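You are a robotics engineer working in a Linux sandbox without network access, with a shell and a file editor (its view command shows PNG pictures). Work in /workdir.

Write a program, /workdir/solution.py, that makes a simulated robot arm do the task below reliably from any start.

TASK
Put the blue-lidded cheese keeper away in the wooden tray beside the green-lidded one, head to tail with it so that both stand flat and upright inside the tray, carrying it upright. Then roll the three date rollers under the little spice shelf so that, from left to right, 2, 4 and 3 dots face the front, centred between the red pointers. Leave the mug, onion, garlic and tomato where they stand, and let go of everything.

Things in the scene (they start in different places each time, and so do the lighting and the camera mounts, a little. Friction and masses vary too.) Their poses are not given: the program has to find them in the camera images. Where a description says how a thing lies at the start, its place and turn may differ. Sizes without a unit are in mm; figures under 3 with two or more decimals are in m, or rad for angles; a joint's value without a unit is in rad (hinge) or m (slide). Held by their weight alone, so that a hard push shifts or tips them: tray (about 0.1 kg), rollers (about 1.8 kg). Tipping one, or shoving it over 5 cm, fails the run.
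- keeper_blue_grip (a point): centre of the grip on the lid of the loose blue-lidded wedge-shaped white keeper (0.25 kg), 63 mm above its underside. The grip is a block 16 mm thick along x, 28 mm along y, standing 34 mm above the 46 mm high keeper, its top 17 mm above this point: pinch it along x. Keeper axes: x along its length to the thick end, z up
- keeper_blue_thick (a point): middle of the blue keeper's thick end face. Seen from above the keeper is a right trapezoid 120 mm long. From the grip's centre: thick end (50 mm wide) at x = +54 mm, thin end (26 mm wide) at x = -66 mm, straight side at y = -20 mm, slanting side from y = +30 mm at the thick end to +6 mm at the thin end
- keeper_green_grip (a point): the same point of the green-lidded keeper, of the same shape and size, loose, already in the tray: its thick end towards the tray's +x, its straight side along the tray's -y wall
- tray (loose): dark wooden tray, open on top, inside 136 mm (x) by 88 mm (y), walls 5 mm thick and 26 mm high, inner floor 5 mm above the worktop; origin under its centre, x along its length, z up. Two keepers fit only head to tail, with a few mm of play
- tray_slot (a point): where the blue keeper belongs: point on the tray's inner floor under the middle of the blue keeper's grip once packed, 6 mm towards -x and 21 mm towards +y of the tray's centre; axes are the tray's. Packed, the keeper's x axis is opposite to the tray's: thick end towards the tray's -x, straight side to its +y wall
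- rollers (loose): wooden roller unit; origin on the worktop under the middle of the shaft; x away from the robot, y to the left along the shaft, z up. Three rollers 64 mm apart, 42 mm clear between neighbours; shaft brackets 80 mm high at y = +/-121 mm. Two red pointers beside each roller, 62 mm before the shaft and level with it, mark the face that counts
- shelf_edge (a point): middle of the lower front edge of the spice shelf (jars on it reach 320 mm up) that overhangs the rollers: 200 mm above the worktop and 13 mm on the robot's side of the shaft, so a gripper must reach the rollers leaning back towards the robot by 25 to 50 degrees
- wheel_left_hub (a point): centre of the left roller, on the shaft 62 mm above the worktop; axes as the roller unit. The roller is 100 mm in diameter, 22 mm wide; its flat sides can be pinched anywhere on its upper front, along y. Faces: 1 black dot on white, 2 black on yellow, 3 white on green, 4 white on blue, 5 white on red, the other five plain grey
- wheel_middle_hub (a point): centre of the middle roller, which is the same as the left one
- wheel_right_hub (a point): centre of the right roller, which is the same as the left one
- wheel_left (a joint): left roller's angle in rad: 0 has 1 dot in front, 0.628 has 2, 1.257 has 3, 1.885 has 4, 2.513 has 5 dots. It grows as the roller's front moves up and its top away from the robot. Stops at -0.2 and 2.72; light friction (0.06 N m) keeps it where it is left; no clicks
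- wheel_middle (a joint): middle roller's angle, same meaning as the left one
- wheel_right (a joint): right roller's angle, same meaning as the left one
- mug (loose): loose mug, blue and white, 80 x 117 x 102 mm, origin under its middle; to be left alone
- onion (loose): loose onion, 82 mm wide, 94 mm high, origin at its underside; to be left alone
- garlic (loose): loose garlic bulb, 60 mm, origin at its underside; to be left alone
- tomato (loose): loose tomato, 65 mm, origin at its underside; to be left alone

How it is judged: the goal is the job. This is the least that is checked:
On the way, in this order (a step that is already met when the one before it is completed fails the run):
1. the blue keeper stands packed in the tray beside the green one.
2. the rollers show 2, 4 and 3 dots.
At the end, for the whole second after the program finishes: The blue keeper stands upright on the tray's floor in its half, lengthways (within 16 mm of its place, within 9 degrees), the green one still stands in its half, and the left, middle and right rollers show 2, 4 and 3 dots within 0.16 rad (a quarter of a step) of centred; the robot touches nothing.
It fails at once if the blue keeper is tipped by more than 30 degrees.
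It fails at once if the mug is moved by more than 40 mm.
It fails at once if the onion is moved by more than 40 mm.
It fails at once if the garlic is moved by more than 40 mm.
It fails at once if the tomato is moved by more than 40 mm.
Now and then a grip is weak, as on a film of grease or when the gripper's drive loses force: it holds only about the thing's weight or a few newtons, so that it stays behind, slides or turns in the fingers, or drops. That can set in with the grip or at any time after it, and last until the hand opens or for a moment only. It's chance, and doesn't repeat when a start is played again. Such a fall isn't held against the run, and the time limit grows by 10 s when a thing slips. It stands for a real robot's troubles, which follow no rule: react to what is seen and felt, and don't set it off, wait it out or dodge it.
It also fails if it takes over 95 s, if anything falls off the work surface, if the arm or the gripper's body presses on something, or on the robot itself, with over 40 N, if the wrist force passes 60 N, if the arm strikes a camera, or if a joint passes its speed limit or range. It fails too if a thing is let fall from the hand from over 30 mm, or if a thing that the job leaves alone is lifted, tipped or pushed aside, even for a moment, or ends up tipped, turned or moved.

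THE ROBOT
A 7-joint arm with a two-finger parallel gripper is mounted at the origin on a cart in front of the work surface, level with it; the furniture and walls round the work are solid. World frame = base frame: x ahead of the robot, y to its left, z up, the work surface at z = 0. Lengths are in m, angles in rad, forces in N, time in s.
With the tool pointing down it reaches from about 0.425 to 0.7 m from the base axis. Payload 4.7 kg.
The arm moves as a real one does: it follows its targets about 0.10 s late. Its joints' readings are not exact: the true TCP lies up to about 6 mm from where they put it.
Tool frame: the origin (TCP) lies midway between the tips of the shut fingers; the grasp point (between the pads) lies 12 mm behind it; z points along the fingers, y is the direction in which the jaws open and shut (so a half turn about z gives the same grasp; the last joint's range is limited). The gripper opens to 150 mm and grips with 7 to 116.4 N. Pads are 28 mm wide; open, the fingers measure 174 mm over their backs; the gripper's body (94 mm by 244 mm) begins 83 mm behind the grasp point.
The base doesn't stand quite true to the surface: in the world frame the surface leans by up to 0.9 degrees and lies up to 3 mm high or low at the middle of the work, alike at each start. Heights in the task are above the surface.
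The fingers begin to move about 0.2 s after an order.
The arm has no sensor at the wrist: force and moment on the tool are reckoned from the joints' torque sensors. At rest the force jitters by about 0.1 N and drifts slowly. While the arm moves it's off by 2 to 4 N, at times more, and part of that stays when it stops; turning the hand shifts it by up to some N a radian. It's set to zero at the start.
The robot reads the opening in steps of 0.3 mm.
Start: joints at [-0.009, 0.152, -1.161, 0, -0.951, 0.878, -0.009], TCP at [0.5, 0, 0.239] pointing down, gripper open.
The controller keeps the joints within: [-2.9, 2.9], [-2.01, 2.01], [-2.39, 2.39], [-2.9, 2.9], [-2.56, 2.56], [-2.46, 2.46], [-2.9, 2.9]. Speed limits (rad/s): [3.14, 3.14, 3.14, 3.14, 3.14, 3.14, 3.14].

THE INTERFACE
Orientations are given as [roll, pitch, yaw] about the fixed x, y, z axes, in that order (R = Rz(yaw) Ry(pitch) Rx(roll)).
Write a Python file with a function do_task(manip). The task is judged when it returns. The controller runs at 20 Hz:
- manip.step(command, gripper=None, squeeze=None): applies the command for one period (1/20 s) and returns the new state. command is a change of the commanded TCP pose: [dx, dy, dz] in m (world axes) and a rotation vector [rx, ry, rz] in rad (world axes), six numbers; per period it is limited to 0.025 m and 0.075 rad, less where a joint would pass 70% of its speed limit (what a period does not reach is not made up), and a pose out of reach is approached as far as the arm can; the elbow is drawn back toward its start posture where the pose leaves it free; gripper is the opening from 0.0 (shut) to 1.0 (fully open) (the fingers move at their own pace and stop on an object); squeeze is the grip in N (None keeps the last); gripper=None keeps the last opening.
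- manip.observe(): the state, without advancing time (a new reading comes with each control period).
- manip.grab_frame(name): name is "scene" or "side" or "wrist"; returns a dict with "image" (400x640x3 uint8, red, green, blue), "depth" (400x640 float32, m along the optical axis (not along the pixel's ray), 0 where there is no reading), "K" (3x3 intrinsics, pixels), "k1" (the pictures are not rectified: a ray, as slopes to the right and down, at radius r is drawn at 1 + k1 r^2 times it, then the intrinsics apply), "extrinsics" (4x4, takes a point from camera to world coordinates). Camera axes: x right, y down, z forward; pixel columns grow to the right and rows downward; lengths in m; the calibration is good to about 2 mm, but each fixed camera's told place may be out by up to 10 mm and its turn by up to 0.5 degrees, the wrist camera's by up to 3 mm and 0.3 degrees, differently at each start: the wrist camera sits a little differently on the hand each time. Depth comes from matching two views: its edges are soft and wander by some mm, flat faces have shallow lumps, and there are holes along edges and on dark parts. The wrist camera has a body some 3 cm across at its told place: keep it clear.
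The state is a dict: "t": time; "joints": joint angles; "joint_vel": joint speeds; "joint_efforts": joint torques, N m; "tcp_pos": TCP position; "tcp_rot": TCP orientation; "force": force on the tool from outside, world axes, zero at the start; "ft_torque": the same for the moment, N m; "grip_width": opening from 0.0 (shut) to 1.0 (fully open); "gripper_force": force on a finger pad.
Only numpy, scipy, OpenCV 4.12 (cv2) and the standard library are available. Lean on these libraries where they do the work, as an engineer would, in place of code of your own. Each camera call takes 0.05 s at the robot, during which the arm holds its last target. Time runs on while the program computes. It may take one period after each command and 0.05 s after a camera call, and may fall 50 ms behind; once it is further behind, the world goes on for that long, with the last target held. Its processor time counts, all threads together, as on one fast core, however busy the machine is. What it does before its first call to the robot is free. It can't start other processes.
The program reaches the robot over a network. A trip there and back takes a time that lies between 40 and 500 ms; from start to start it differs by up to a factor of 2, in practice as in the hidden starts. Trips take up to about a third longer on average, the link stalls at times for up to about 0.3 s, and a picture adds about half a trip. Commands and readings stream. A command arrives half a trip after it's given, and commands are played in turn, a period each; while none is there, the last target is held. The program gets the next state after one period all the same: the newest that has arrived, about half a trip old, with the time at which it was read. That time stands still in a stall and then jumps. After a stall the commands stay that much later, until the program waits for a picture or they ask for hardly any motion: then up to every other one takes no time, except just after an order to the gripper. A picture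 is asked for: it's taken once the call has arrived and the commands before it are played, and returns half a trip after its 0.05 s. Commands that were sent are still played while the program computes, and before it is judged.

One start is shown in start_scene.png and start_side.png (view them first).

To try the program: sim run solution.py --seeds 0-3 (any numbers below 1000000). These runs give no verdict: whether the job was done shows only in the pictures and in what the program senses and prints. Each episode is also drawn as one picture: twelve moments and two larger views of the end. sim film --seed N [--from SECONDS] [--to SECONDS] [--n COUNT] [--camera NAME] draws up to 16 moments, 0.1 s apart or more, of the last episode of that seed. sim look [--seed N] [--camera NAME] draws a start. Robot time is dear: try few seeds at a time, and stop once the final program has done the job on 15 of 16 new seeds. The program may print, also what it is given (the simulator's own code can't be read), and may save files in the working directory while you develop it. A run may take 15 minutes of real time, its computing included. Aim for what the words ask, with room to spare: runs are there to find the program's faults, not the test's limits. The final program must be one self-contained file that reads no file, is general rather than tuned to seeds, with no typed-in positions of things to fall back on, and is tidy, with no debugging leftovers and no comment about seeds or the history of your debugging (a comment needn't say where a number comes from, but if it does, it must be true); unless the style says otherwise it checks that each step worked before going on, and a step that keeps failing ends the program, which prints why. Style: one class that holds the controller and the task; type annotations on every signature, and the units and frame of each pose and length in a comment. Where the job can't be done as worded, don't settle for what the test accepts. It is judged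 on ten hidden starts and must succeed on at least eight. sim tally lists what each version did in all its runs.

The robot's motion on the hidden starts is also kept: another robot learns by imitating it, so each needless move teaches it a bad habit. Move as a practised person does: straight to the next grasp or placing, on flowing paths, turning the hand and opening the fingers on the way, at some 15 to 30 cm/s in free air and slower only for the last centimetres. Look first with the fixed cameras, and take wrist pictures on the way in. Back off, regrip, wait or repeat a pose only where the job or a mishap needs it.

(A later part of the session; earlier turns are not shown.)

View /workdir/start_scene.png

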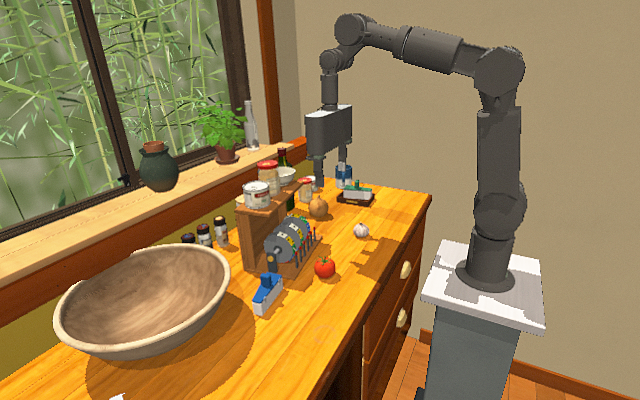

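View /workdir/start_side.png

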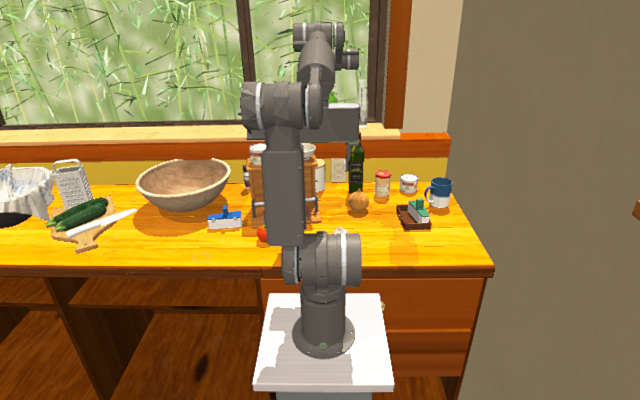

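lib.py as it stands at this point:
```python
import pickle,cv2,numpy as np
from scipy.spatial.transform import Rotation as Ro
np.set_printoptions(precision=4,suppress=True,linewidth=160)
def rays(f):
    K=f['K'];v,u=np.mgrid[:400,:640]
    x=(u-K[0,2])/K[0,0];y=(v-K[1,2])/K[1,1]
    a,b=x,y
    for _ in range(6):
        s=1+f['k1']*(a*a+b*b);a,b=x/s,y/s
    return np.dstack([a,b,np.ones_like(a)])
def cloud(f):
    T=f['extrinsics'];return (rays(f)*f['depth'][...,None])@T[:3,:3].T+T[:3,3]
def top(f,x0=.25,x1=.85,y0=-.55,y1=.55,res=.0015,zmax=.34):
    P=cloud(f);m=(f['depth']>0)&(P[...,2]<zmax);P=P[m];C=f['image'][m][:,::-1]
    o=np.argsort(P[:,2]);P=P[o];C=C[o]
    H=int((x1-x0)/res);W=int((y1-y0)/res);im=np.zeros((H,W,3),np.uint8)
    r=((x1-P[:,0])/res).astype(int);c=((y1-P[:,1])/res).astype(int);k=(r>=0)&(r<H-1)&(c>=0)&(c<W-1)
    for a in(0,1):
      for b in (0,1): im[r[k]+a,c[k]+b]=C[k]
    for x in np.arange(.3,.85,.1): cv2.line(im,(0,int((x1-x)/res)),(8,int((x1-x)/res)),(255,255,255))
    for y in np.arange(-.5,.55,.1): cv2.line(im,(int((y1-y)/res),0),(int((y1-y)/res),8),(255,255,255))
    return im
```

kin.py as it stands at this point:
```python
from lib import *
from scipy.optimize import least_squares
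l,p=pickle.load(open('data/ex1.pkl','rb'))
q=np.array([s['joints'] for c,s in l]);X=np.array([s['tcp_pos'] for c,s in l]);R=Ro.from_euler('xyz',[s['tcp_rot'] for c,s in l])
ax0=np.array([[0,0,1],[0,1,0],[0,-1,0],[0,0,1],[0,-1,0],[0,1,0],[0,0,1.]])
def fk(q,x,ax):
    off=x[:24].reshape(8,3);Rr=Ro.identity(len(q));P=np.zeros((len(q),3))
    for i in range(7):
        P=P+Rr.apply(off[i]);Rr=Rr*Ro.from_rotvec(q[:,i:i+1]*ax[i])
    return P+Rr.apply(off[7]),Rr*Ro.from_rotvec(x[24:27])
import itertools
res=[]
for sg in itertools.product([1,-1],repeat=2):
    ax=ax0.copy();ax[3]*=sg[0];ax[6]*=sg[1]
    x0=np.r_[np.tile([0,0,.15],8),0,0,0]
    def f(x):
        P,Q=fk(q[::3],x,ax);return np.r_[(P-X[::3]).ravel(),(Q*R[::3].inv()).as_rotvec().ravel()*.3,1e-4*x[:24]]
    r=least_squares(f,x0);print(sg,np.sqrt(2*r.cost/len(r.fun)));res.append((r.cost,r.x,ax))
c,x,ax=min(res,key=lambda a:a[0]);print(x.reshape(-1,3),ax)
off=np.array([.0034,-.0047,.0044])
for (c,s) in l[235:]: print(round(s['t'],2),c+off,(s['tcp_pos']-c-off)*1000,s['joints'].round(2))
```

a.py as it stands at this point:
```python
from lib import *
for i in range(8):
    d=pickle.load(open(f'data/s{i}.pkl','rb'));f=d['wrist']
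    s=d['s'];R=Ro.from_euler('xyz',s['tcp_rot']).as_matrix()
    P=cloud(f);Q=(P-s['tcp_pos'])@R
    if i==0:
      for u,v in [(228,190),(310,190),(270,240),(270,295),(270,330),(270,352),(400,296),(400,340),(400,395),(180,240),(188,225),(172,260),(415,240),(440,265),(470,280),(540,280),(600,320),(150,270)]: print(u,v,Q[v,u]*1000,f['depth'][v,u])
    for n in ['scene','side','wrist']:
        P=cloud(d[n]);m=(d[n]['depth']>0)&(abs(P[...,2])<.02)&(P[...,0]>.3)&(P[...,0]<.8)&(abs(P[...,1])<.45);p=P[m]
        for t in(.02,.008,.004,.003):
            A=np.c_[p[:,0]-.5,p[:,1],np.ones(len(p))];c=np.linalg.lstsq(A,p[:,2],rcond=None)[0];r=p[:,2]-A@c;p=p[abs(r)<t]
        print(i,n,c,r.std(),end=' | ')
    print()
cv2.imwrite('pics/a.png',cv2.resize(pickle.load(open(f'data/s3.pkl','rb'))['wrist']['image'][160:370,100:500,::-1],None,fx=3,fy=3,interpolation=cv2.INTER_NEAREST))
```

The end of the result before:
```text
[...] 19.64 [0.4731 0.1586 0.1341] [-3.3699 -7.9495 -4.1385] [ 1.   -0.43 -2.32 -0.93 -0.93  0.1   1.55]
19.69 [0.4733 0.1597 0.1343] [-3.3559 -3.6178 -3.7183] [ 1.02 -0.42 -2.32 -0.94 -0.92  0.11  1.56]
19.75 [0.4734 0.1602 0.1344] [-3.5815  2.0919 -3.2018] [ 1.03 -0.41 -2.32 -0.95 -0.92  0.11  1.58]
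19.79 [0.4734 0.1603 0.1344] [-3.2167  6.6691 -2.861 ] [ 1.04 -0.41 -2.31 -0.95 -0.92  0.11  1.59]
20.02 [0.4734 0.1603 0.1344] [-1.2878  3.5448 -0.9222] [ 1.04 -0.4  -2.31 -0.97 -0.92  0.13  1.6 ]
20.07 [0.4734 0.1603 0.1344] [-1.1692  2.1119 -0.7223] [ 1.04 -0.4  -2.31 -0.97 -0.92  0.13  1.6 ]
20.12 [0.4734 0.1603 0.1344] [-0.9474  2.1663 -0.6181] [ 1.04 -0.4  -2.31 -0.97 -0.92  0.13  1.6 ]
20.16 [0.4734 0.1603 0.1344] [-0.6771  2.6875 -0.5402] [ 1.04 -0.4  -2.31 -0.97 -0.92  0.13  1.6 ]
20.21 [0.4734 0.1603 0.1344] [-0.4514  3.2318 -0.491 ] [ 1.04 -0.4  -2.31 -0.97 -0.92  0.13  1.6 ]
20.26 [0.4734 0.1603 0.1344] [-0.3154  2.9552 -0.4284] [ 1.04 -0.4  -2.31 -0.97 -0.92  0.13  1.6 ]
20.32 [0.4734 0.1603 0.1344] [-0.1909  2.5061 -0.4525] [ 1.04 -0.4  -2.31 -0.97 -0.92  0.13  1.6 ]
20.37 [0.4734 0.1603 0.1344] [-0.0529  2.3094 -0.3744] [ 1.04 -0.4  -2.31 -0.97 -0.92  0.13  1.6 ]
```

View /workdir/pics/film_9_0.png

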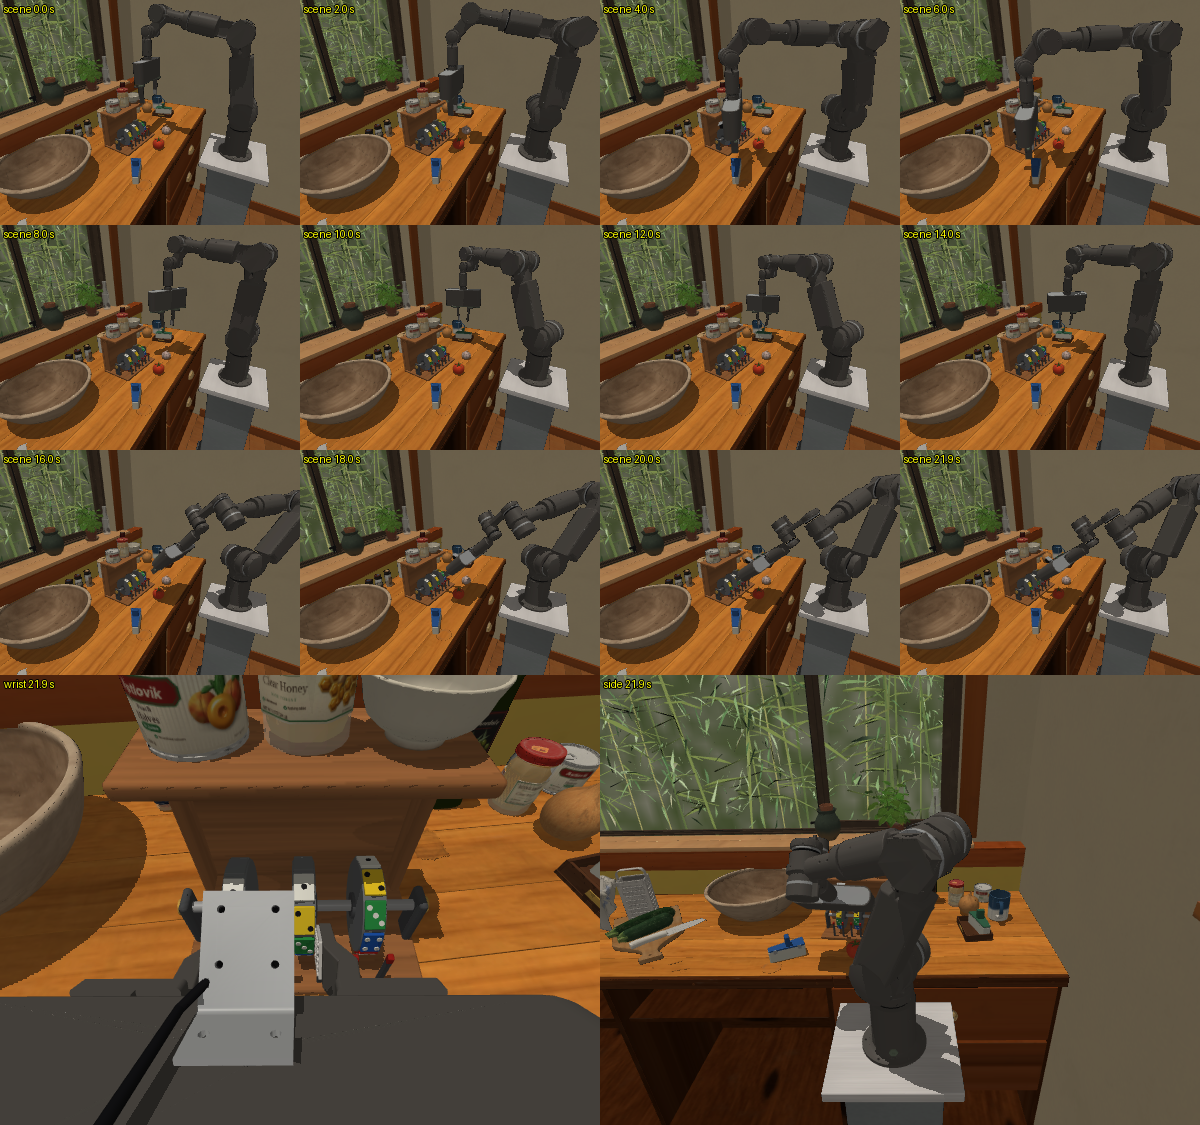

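```bash
cd /workdir; cat > a.py <<'E'
from lib import *
l,p=pickle.load(open('data/ex1.pkl','rb'))
z=lambda im,u0,v0,w,h,s:cv2.resize(im[v0:v0+h,u0:u0+w,::-1],None,fx=s,fy=s,interpolation=cv2.INTER_CUBIC)
cv2.imwrite('pics/a.png',np.vstack([z(p[4][2]['image'],130,90,280,150,5),z(p[0][2]['image'],400,50,240,200,5)[:, :1200].copy().repeat(1,0) if 0 else np.pad(z(p[0][2]['image'],400,50,240,200,4),((0,0),(0,440),(0,0)))]))
cv2.imwrite('pics/b.png',np.vstack([z(p[3][2]['image'],210,120,200,125,6),z(p[0][2]['image'],210,145,200,85,6)]))
def und(f,uv):
    K=f['K'];x=(uv-K[:2,2])/K[0,0];a=x
    for _ in range(6): a=x/(1+f['k1']*(a*a).sum(-1,keepdims=True))
    return np.c_[a,np.ones(len(a))]
H=[]
for i in range(8):
    f=pickle.load(open(f'data/s{i}.pkl','rb'))['wrist']
    g=cv2.cvtColor(f['image'],cv2.COLOR_RGB2GRAY)
    bg=cv2.morphologyEx(g,cv2.MORPH_CLOSE,np.ones((13,13)))
    m=(g<.4*bg).astype(np.uint8);n,lab,st,c=cv2.connectedComponentsWithStats(m[180:285,215:325])
    k=(st[:,4]>15)&(st[:,4]<80)&(abs(st[:,2]-st[:,3])<3);c=c[k]+[215,180];c=c[np.argsort(c[:,0]+3*c[:,1])];print(i,c.ravel().round(1),st[k,4], f['depth'][225:235,260:280].mean())
    H.append(c)
E
python3 a.py
```

View /workdir/pics/a.png

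View /workdir/pics/b.png

```text
0 [241.4 201.6 296.1 201.6 239.3 257.9 295.7 257.9] [29 34 35 37] 0.08678337
1 [231.  199.9 285.6 199.8 228.6 255.5 284.6 255.7] [24 28 31 34] 0.08647327
2 [237.6 196.2 292.9 196.2 235.2 252.7 292.5 252.5] [27 33 36 32] 0.0848071
3 [240.  202.2 294.3 202.3 237.7 257.2 293.2 257.7] [33 31 36 36] 0.0879303
4 [239.6 191.6 293.  191.5 237.5 245.7 292.5 245.5] [29 30 32 32] 0.08850708
5 [241.4 187.5 295.5 187.6 238.8 242.4 294.8 242.6] [29 31 33 35] 0.08643649
6 [239.1 197.7 295.1 197.8 236.6 255.  294.5 255. ] [37 36 44 40] 0.08497097
7 [233.8 196.6 288.7 196.4 231.4 252.2 288.2 252.2] [31 34 39 38] 0.0858829
```

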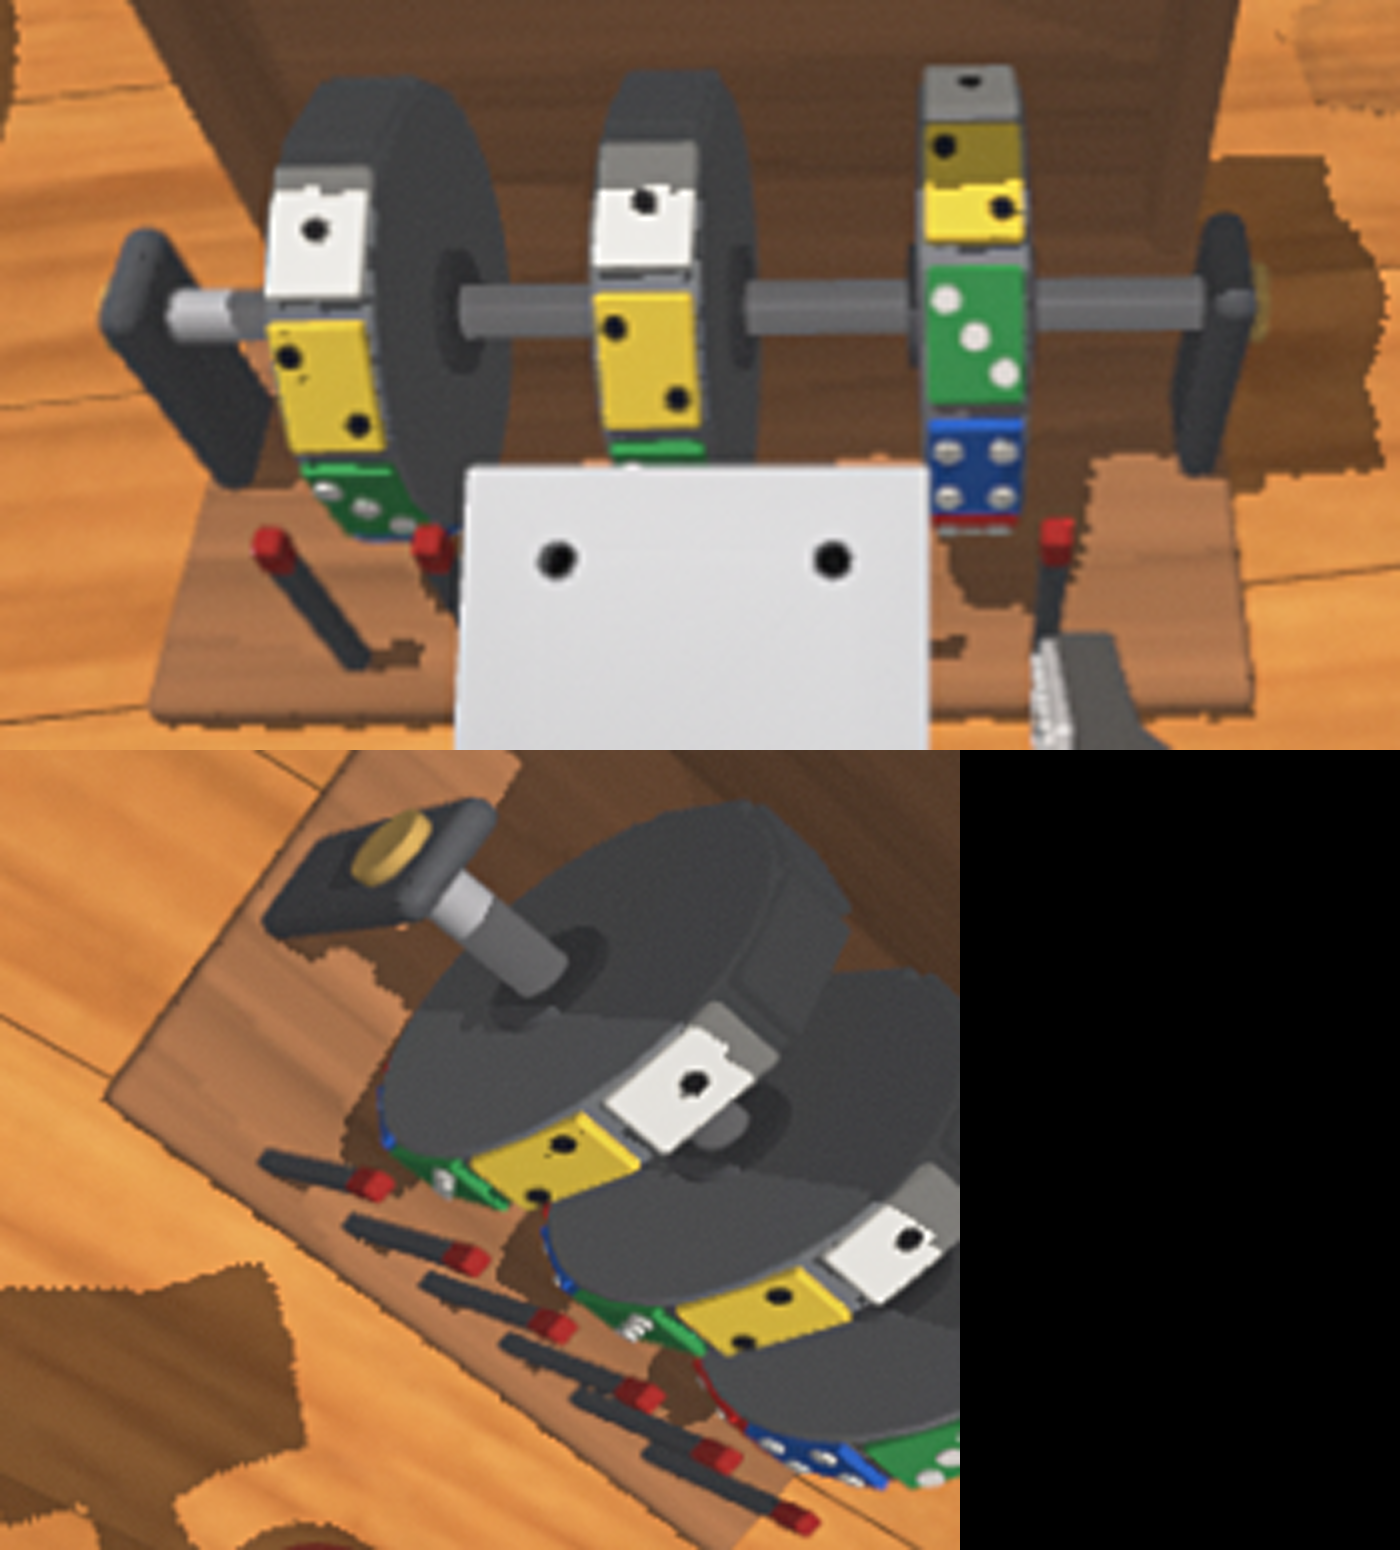

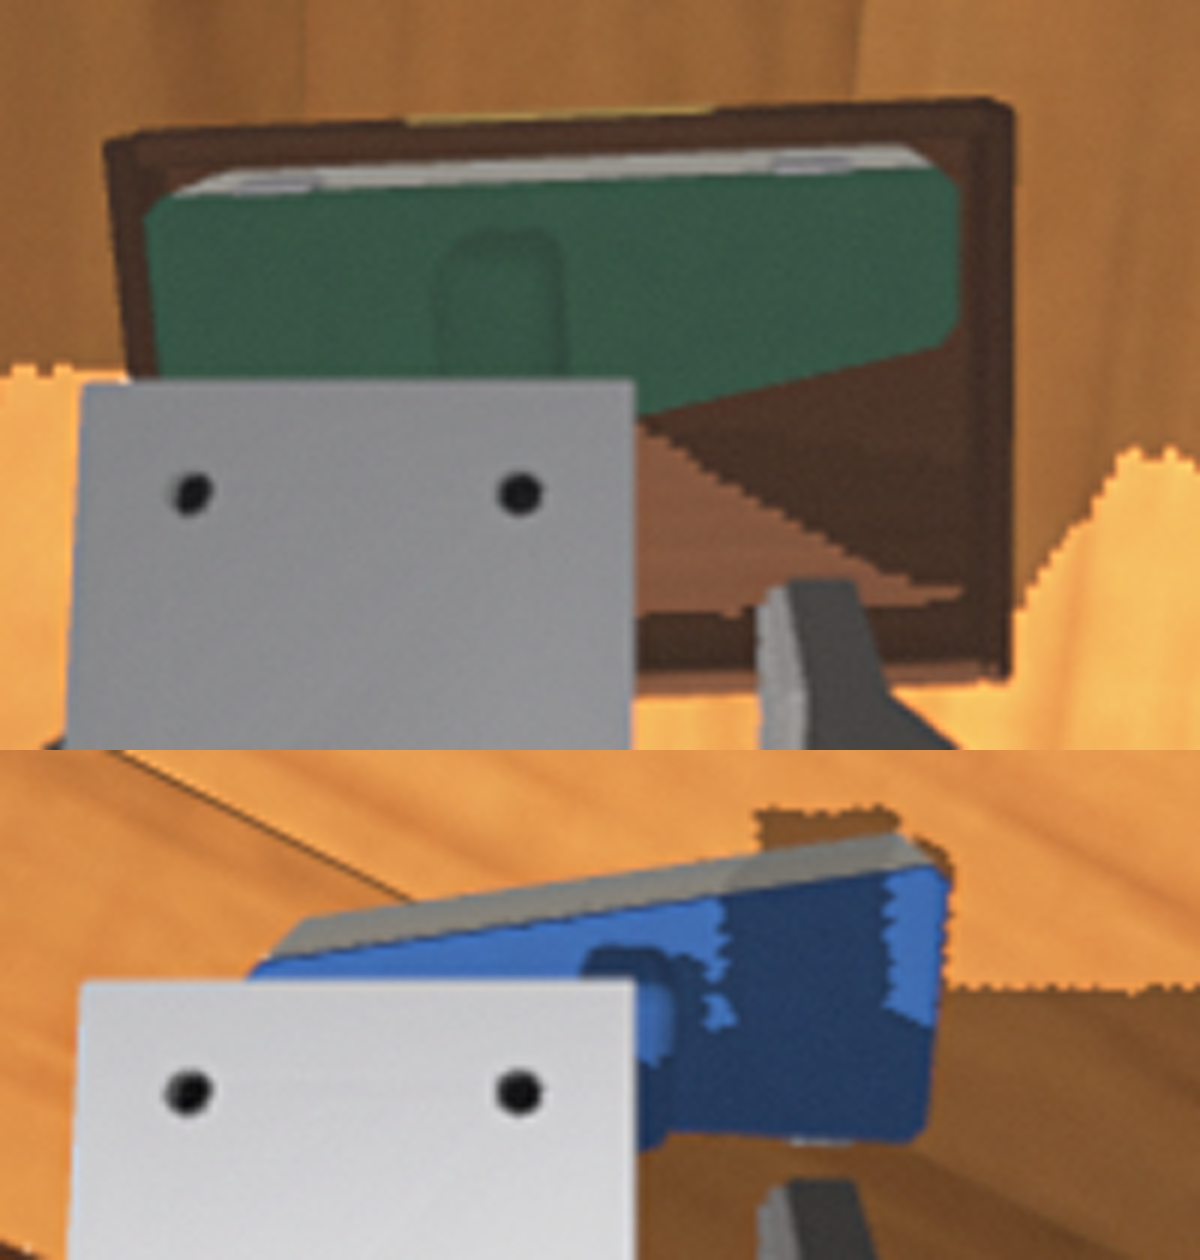

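```bash
cd /workdir; cat > a.py <<'E'
from lib import *
from scipy.ndimage import map_coordinates
def und(f,uv):
    K=f['K'];x=(uv-K[:2,2])/K[0,0];a=x
    for _ in range(6): a=x/(1+f['k1']*(a*a).sum(-1,keepdims=True))
    return np.c_[a,np.ones(len(a))]
H=[];F=[]
for i in range(8):
    d=pickle.load(open(f'data/s{i}.pkl','rb'));f=d['wrist']
    g=cv2.cvtColor(f['image'],cv2.COLOR_RGB2GRAY)
    bg=cv2.morphologyEx(g,cv2.MORPH_CLOSE,np.ones((13,13)))
    m=(g<.5*bg).astype(np.uint8);n,lab,st,c=cv2.connectedComponentsWithStats(m[180:285,215:325])
    k=(st[:,4]>15)&(st[:,4]<80)&(abs(st[:,2]-st[:,3])<3);c=c[k]+[215,180];c=c[np.argsort(c[:,0]+3*c[:,1])]
    P=rays(f)*f['depth'][...,None];u0,v0=c[0].astype(int);u1,v1=c[3].astype(int);p=P[v0:v1,u0:u1].reshape(-1,3);p=p[p[:,2]>0]
    w=np.linalg.lstsq(p,np.ones(len(p)),rcond=None)[0];r=und(f,c);h=r/(r@w)[:,None]
    print(i,np.linalg.norm(h[[0,2,0,1]]-h[[1,3,2,3]],axis=1)*1000);H.append(h);F.append(f)
H=np.array(H);M=H.mean(0);print('cam',M*1000);print((H-M).mean(1)*1000)
f=F[0]
l,p=pickle.load(open('data/ex1.pkl','rb'));s=p[0][3];T=np.eye(4);T[:3,:3]=Ro.from_euler('xyz',s['tcp_rot']).as_matrix();T[:3,3]=s['tcp_pos'];E=np.linalg.inv(T)@p[0][2]['extrinsics'];print(E)
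print('tool',(M@E[:3,:3].T+E[:3,3])*1000)
ims=[]
for i in range(8):
    f=F[i];off=(H[i]-M).mean(0);row=[]
    for sg in(1,-1):
        Q=np.array([[x,sg*y,z] for x,y,z in[(-.014,.075,0),(.014,.075,0),(-.014,.075,-.024),(.014,.075,-.024),(-.014,.087,0)]])
        c=(Q-E[:3,3])@E[:3,:3]+off;a=c[:,:2]/c[:,2:];uv=a*(1+f['k1']*(a*a).sum(1,keepdims=True))*f['K'][0,0]+f['K'][:2,2]
        u0=150 if sg>0 else 390
        im=cv2.resize(f['image'][200:280,u0:u0+50,::-1],None,fx=7,fy=7,interpolation=cv2.INTER_CUBIC)
        for q in uv: cv2.circle(im,tuple(np.round((q-[u0,200]+.5)*7).astype(int)),3,(0,0,255),-1)
        row.append(im)
    ims.append(np.hstack(row))
cv2.imwrite('pics/a.png',np.vstack([np.hstack(ims[0:2]),np.hstack(ims[4:6])]))
E
python3 a.py
```

View /workdir/pics/a.png

```text
0 [nan nan nan nan]
1 [15.8887 15.9506 15.8671 15.8488]
2 [15.9664 15.9779 15.7988 15.7863]
3 [16.004  15.9518 15.9485 15.9562]
4 [15.9315 15.9447 16.012  15.9419]
5 [16.0135 16.0058 15.778  15.9187]
6 [15.9974 16.0606 16.0054 15.975 ]
7 [15.9597 15.9963 15.8748 15.8175]
/workdir/a.py:15: RuntimeWarning: divide by zero encountered in divide
  w=np.linalg.lstsq(p,np.ones(len(p)),rcond=None)[0];r=und(f,c);h=r/(r@w)[:,None]
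/workdir/a.py:16: RuntimeWarning: invalid value encountered in subtract
  print(i,np.linalg.norm(h[[0,2,0,1]]-h[[1,3,2,3]],axis=1)*1000);H.append(h);F.append(f)
Traceback (most recent call last):
  File "/workdir/a.py", line 17, in <module>
    H=np.array(H);M=H.mean(0);print('cam',M*1000);print((H-M).mean(1)*1000)
ValueError: setting an array element with a sequence. The requested array has an inhomogeneous shape after 1 dimensions. The detected shape was (8,) + inhomogeneous part.
```

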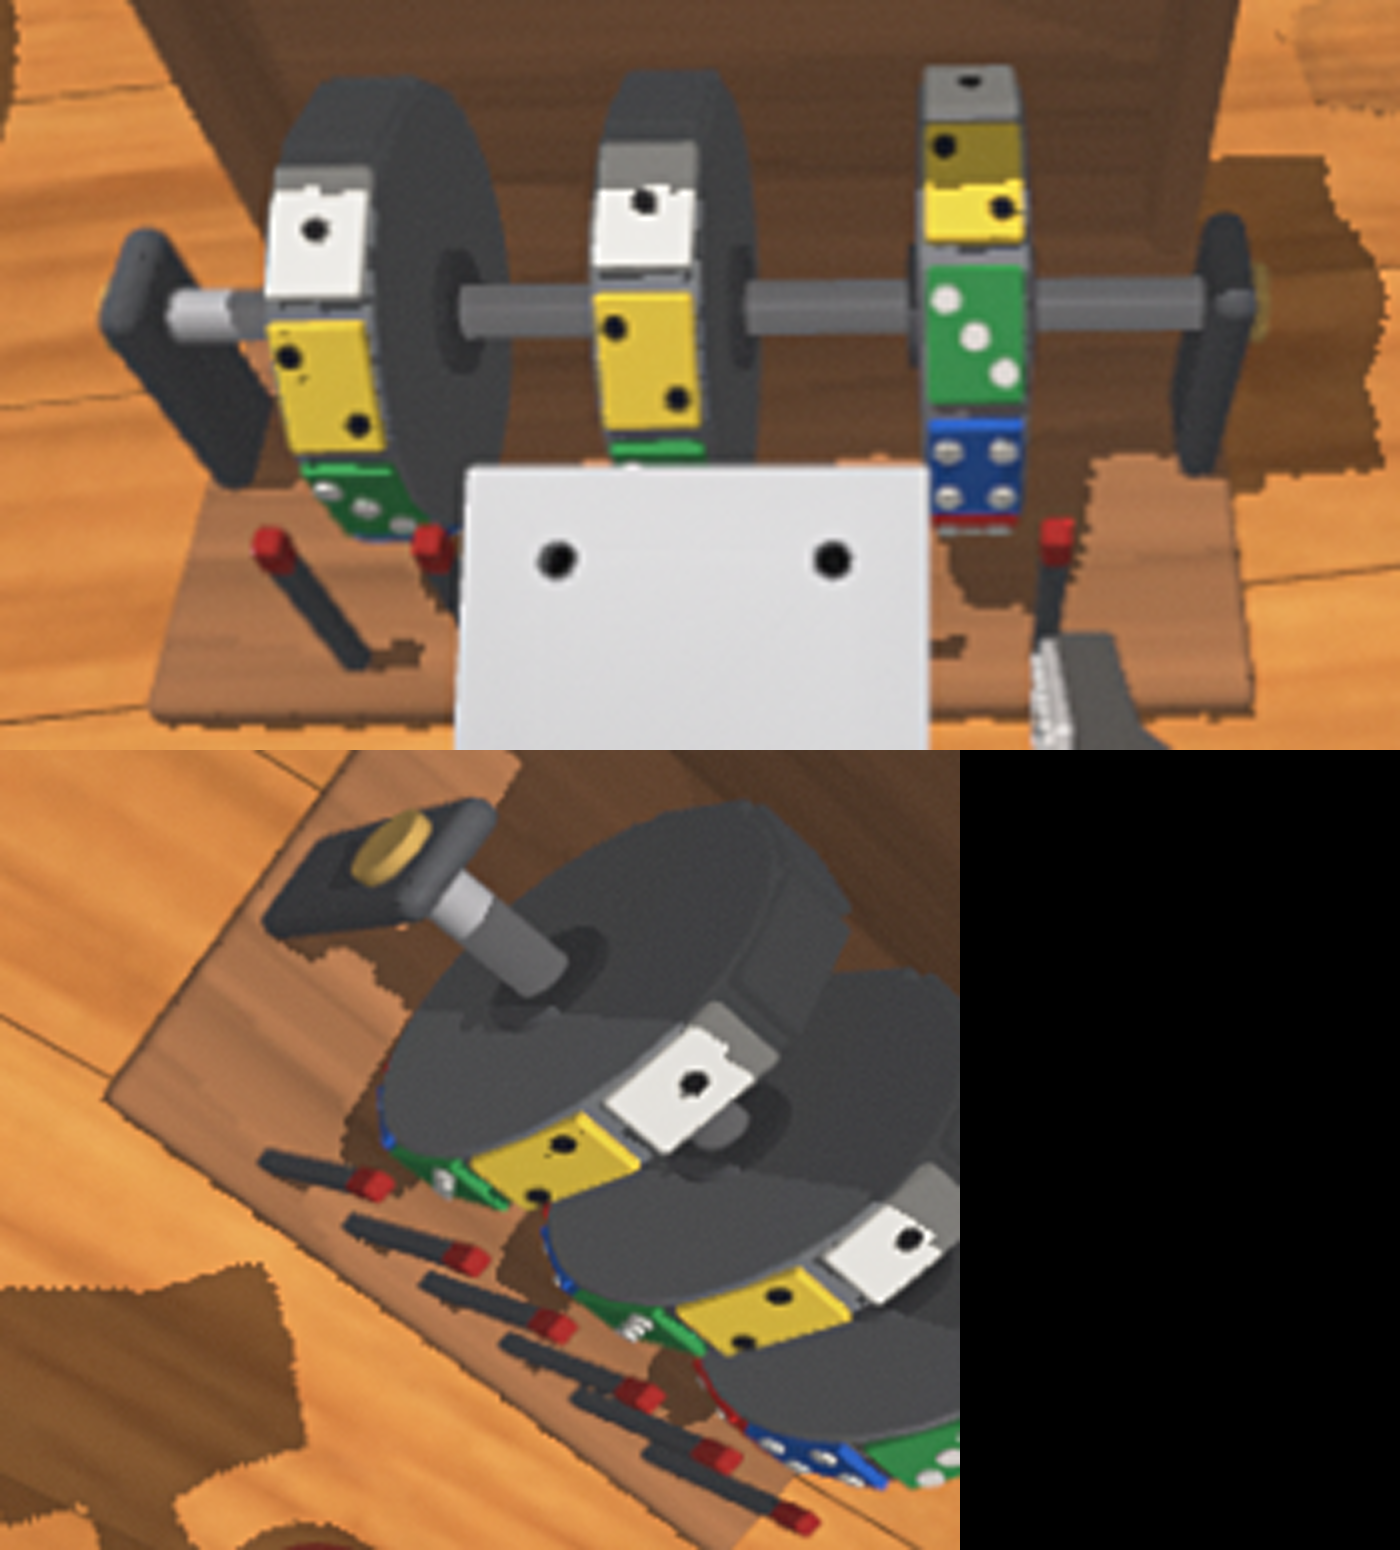

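```bash
cd /workdir; sed -i 's/g<.5\*bg/g<.4*bg/' a.py; python3 a.py
```

View /workdir/pics/a.png

```text
0 [15.9155 15.9274 16.0439 15.9709]
1 [15.8807 15.8384 15.861  15.8334]
2 [15.8577 15.9656 15.9066 15.7789]
3 [16.0418 15.9556 15.912  15.9269]
4 [15.9443 15.9663 15.9043 15.8214]
5 [15.9128 15.9716 15.9001 15.8484]
6 [15.9972 16.0583 16.0507 15.9767]
7 [15.9016 16.0235 15.8165 15.7975]
cam [[-24.1295   1.2598  88.2646]
 [ -8.1984   1.2532  88.1641]
 [-24.1116  16.9563  85.5807]
 [ -8.1488  16.8952  85.4894]]
[[ 1.043   1.4916 -0.1081]
 [-1.9873  0.9    -0.3035]
 [ 0.2462 -0.1572 -1.3409]
 [ 0.2853  1.674   1.1069]
 [-0.0911 -1.5055  2.2051]
 [ 0.757  -2.6564  0.6889]
 [ 0.8047  0.3388 -1.6923]
 [-1.0577 -0.0854 -0.5562]]
[[ 0.0019  0.967   0.2548 -0.082 ]
 [-1.      0.0021 -0.0007 -0.0167]
 [-0.0012 -0.2548  0.967  -0.2019]
 [ 0.      0.      0.      1.    ]]
tool [[ -58.3214    7.3651 -116.8022]
 [ -58.323    -8.5659 -116.9167]
 [ -43.8267    7.3827 -123.3965]
 [ -43.8786   -8.5801 -123.4883]]
```

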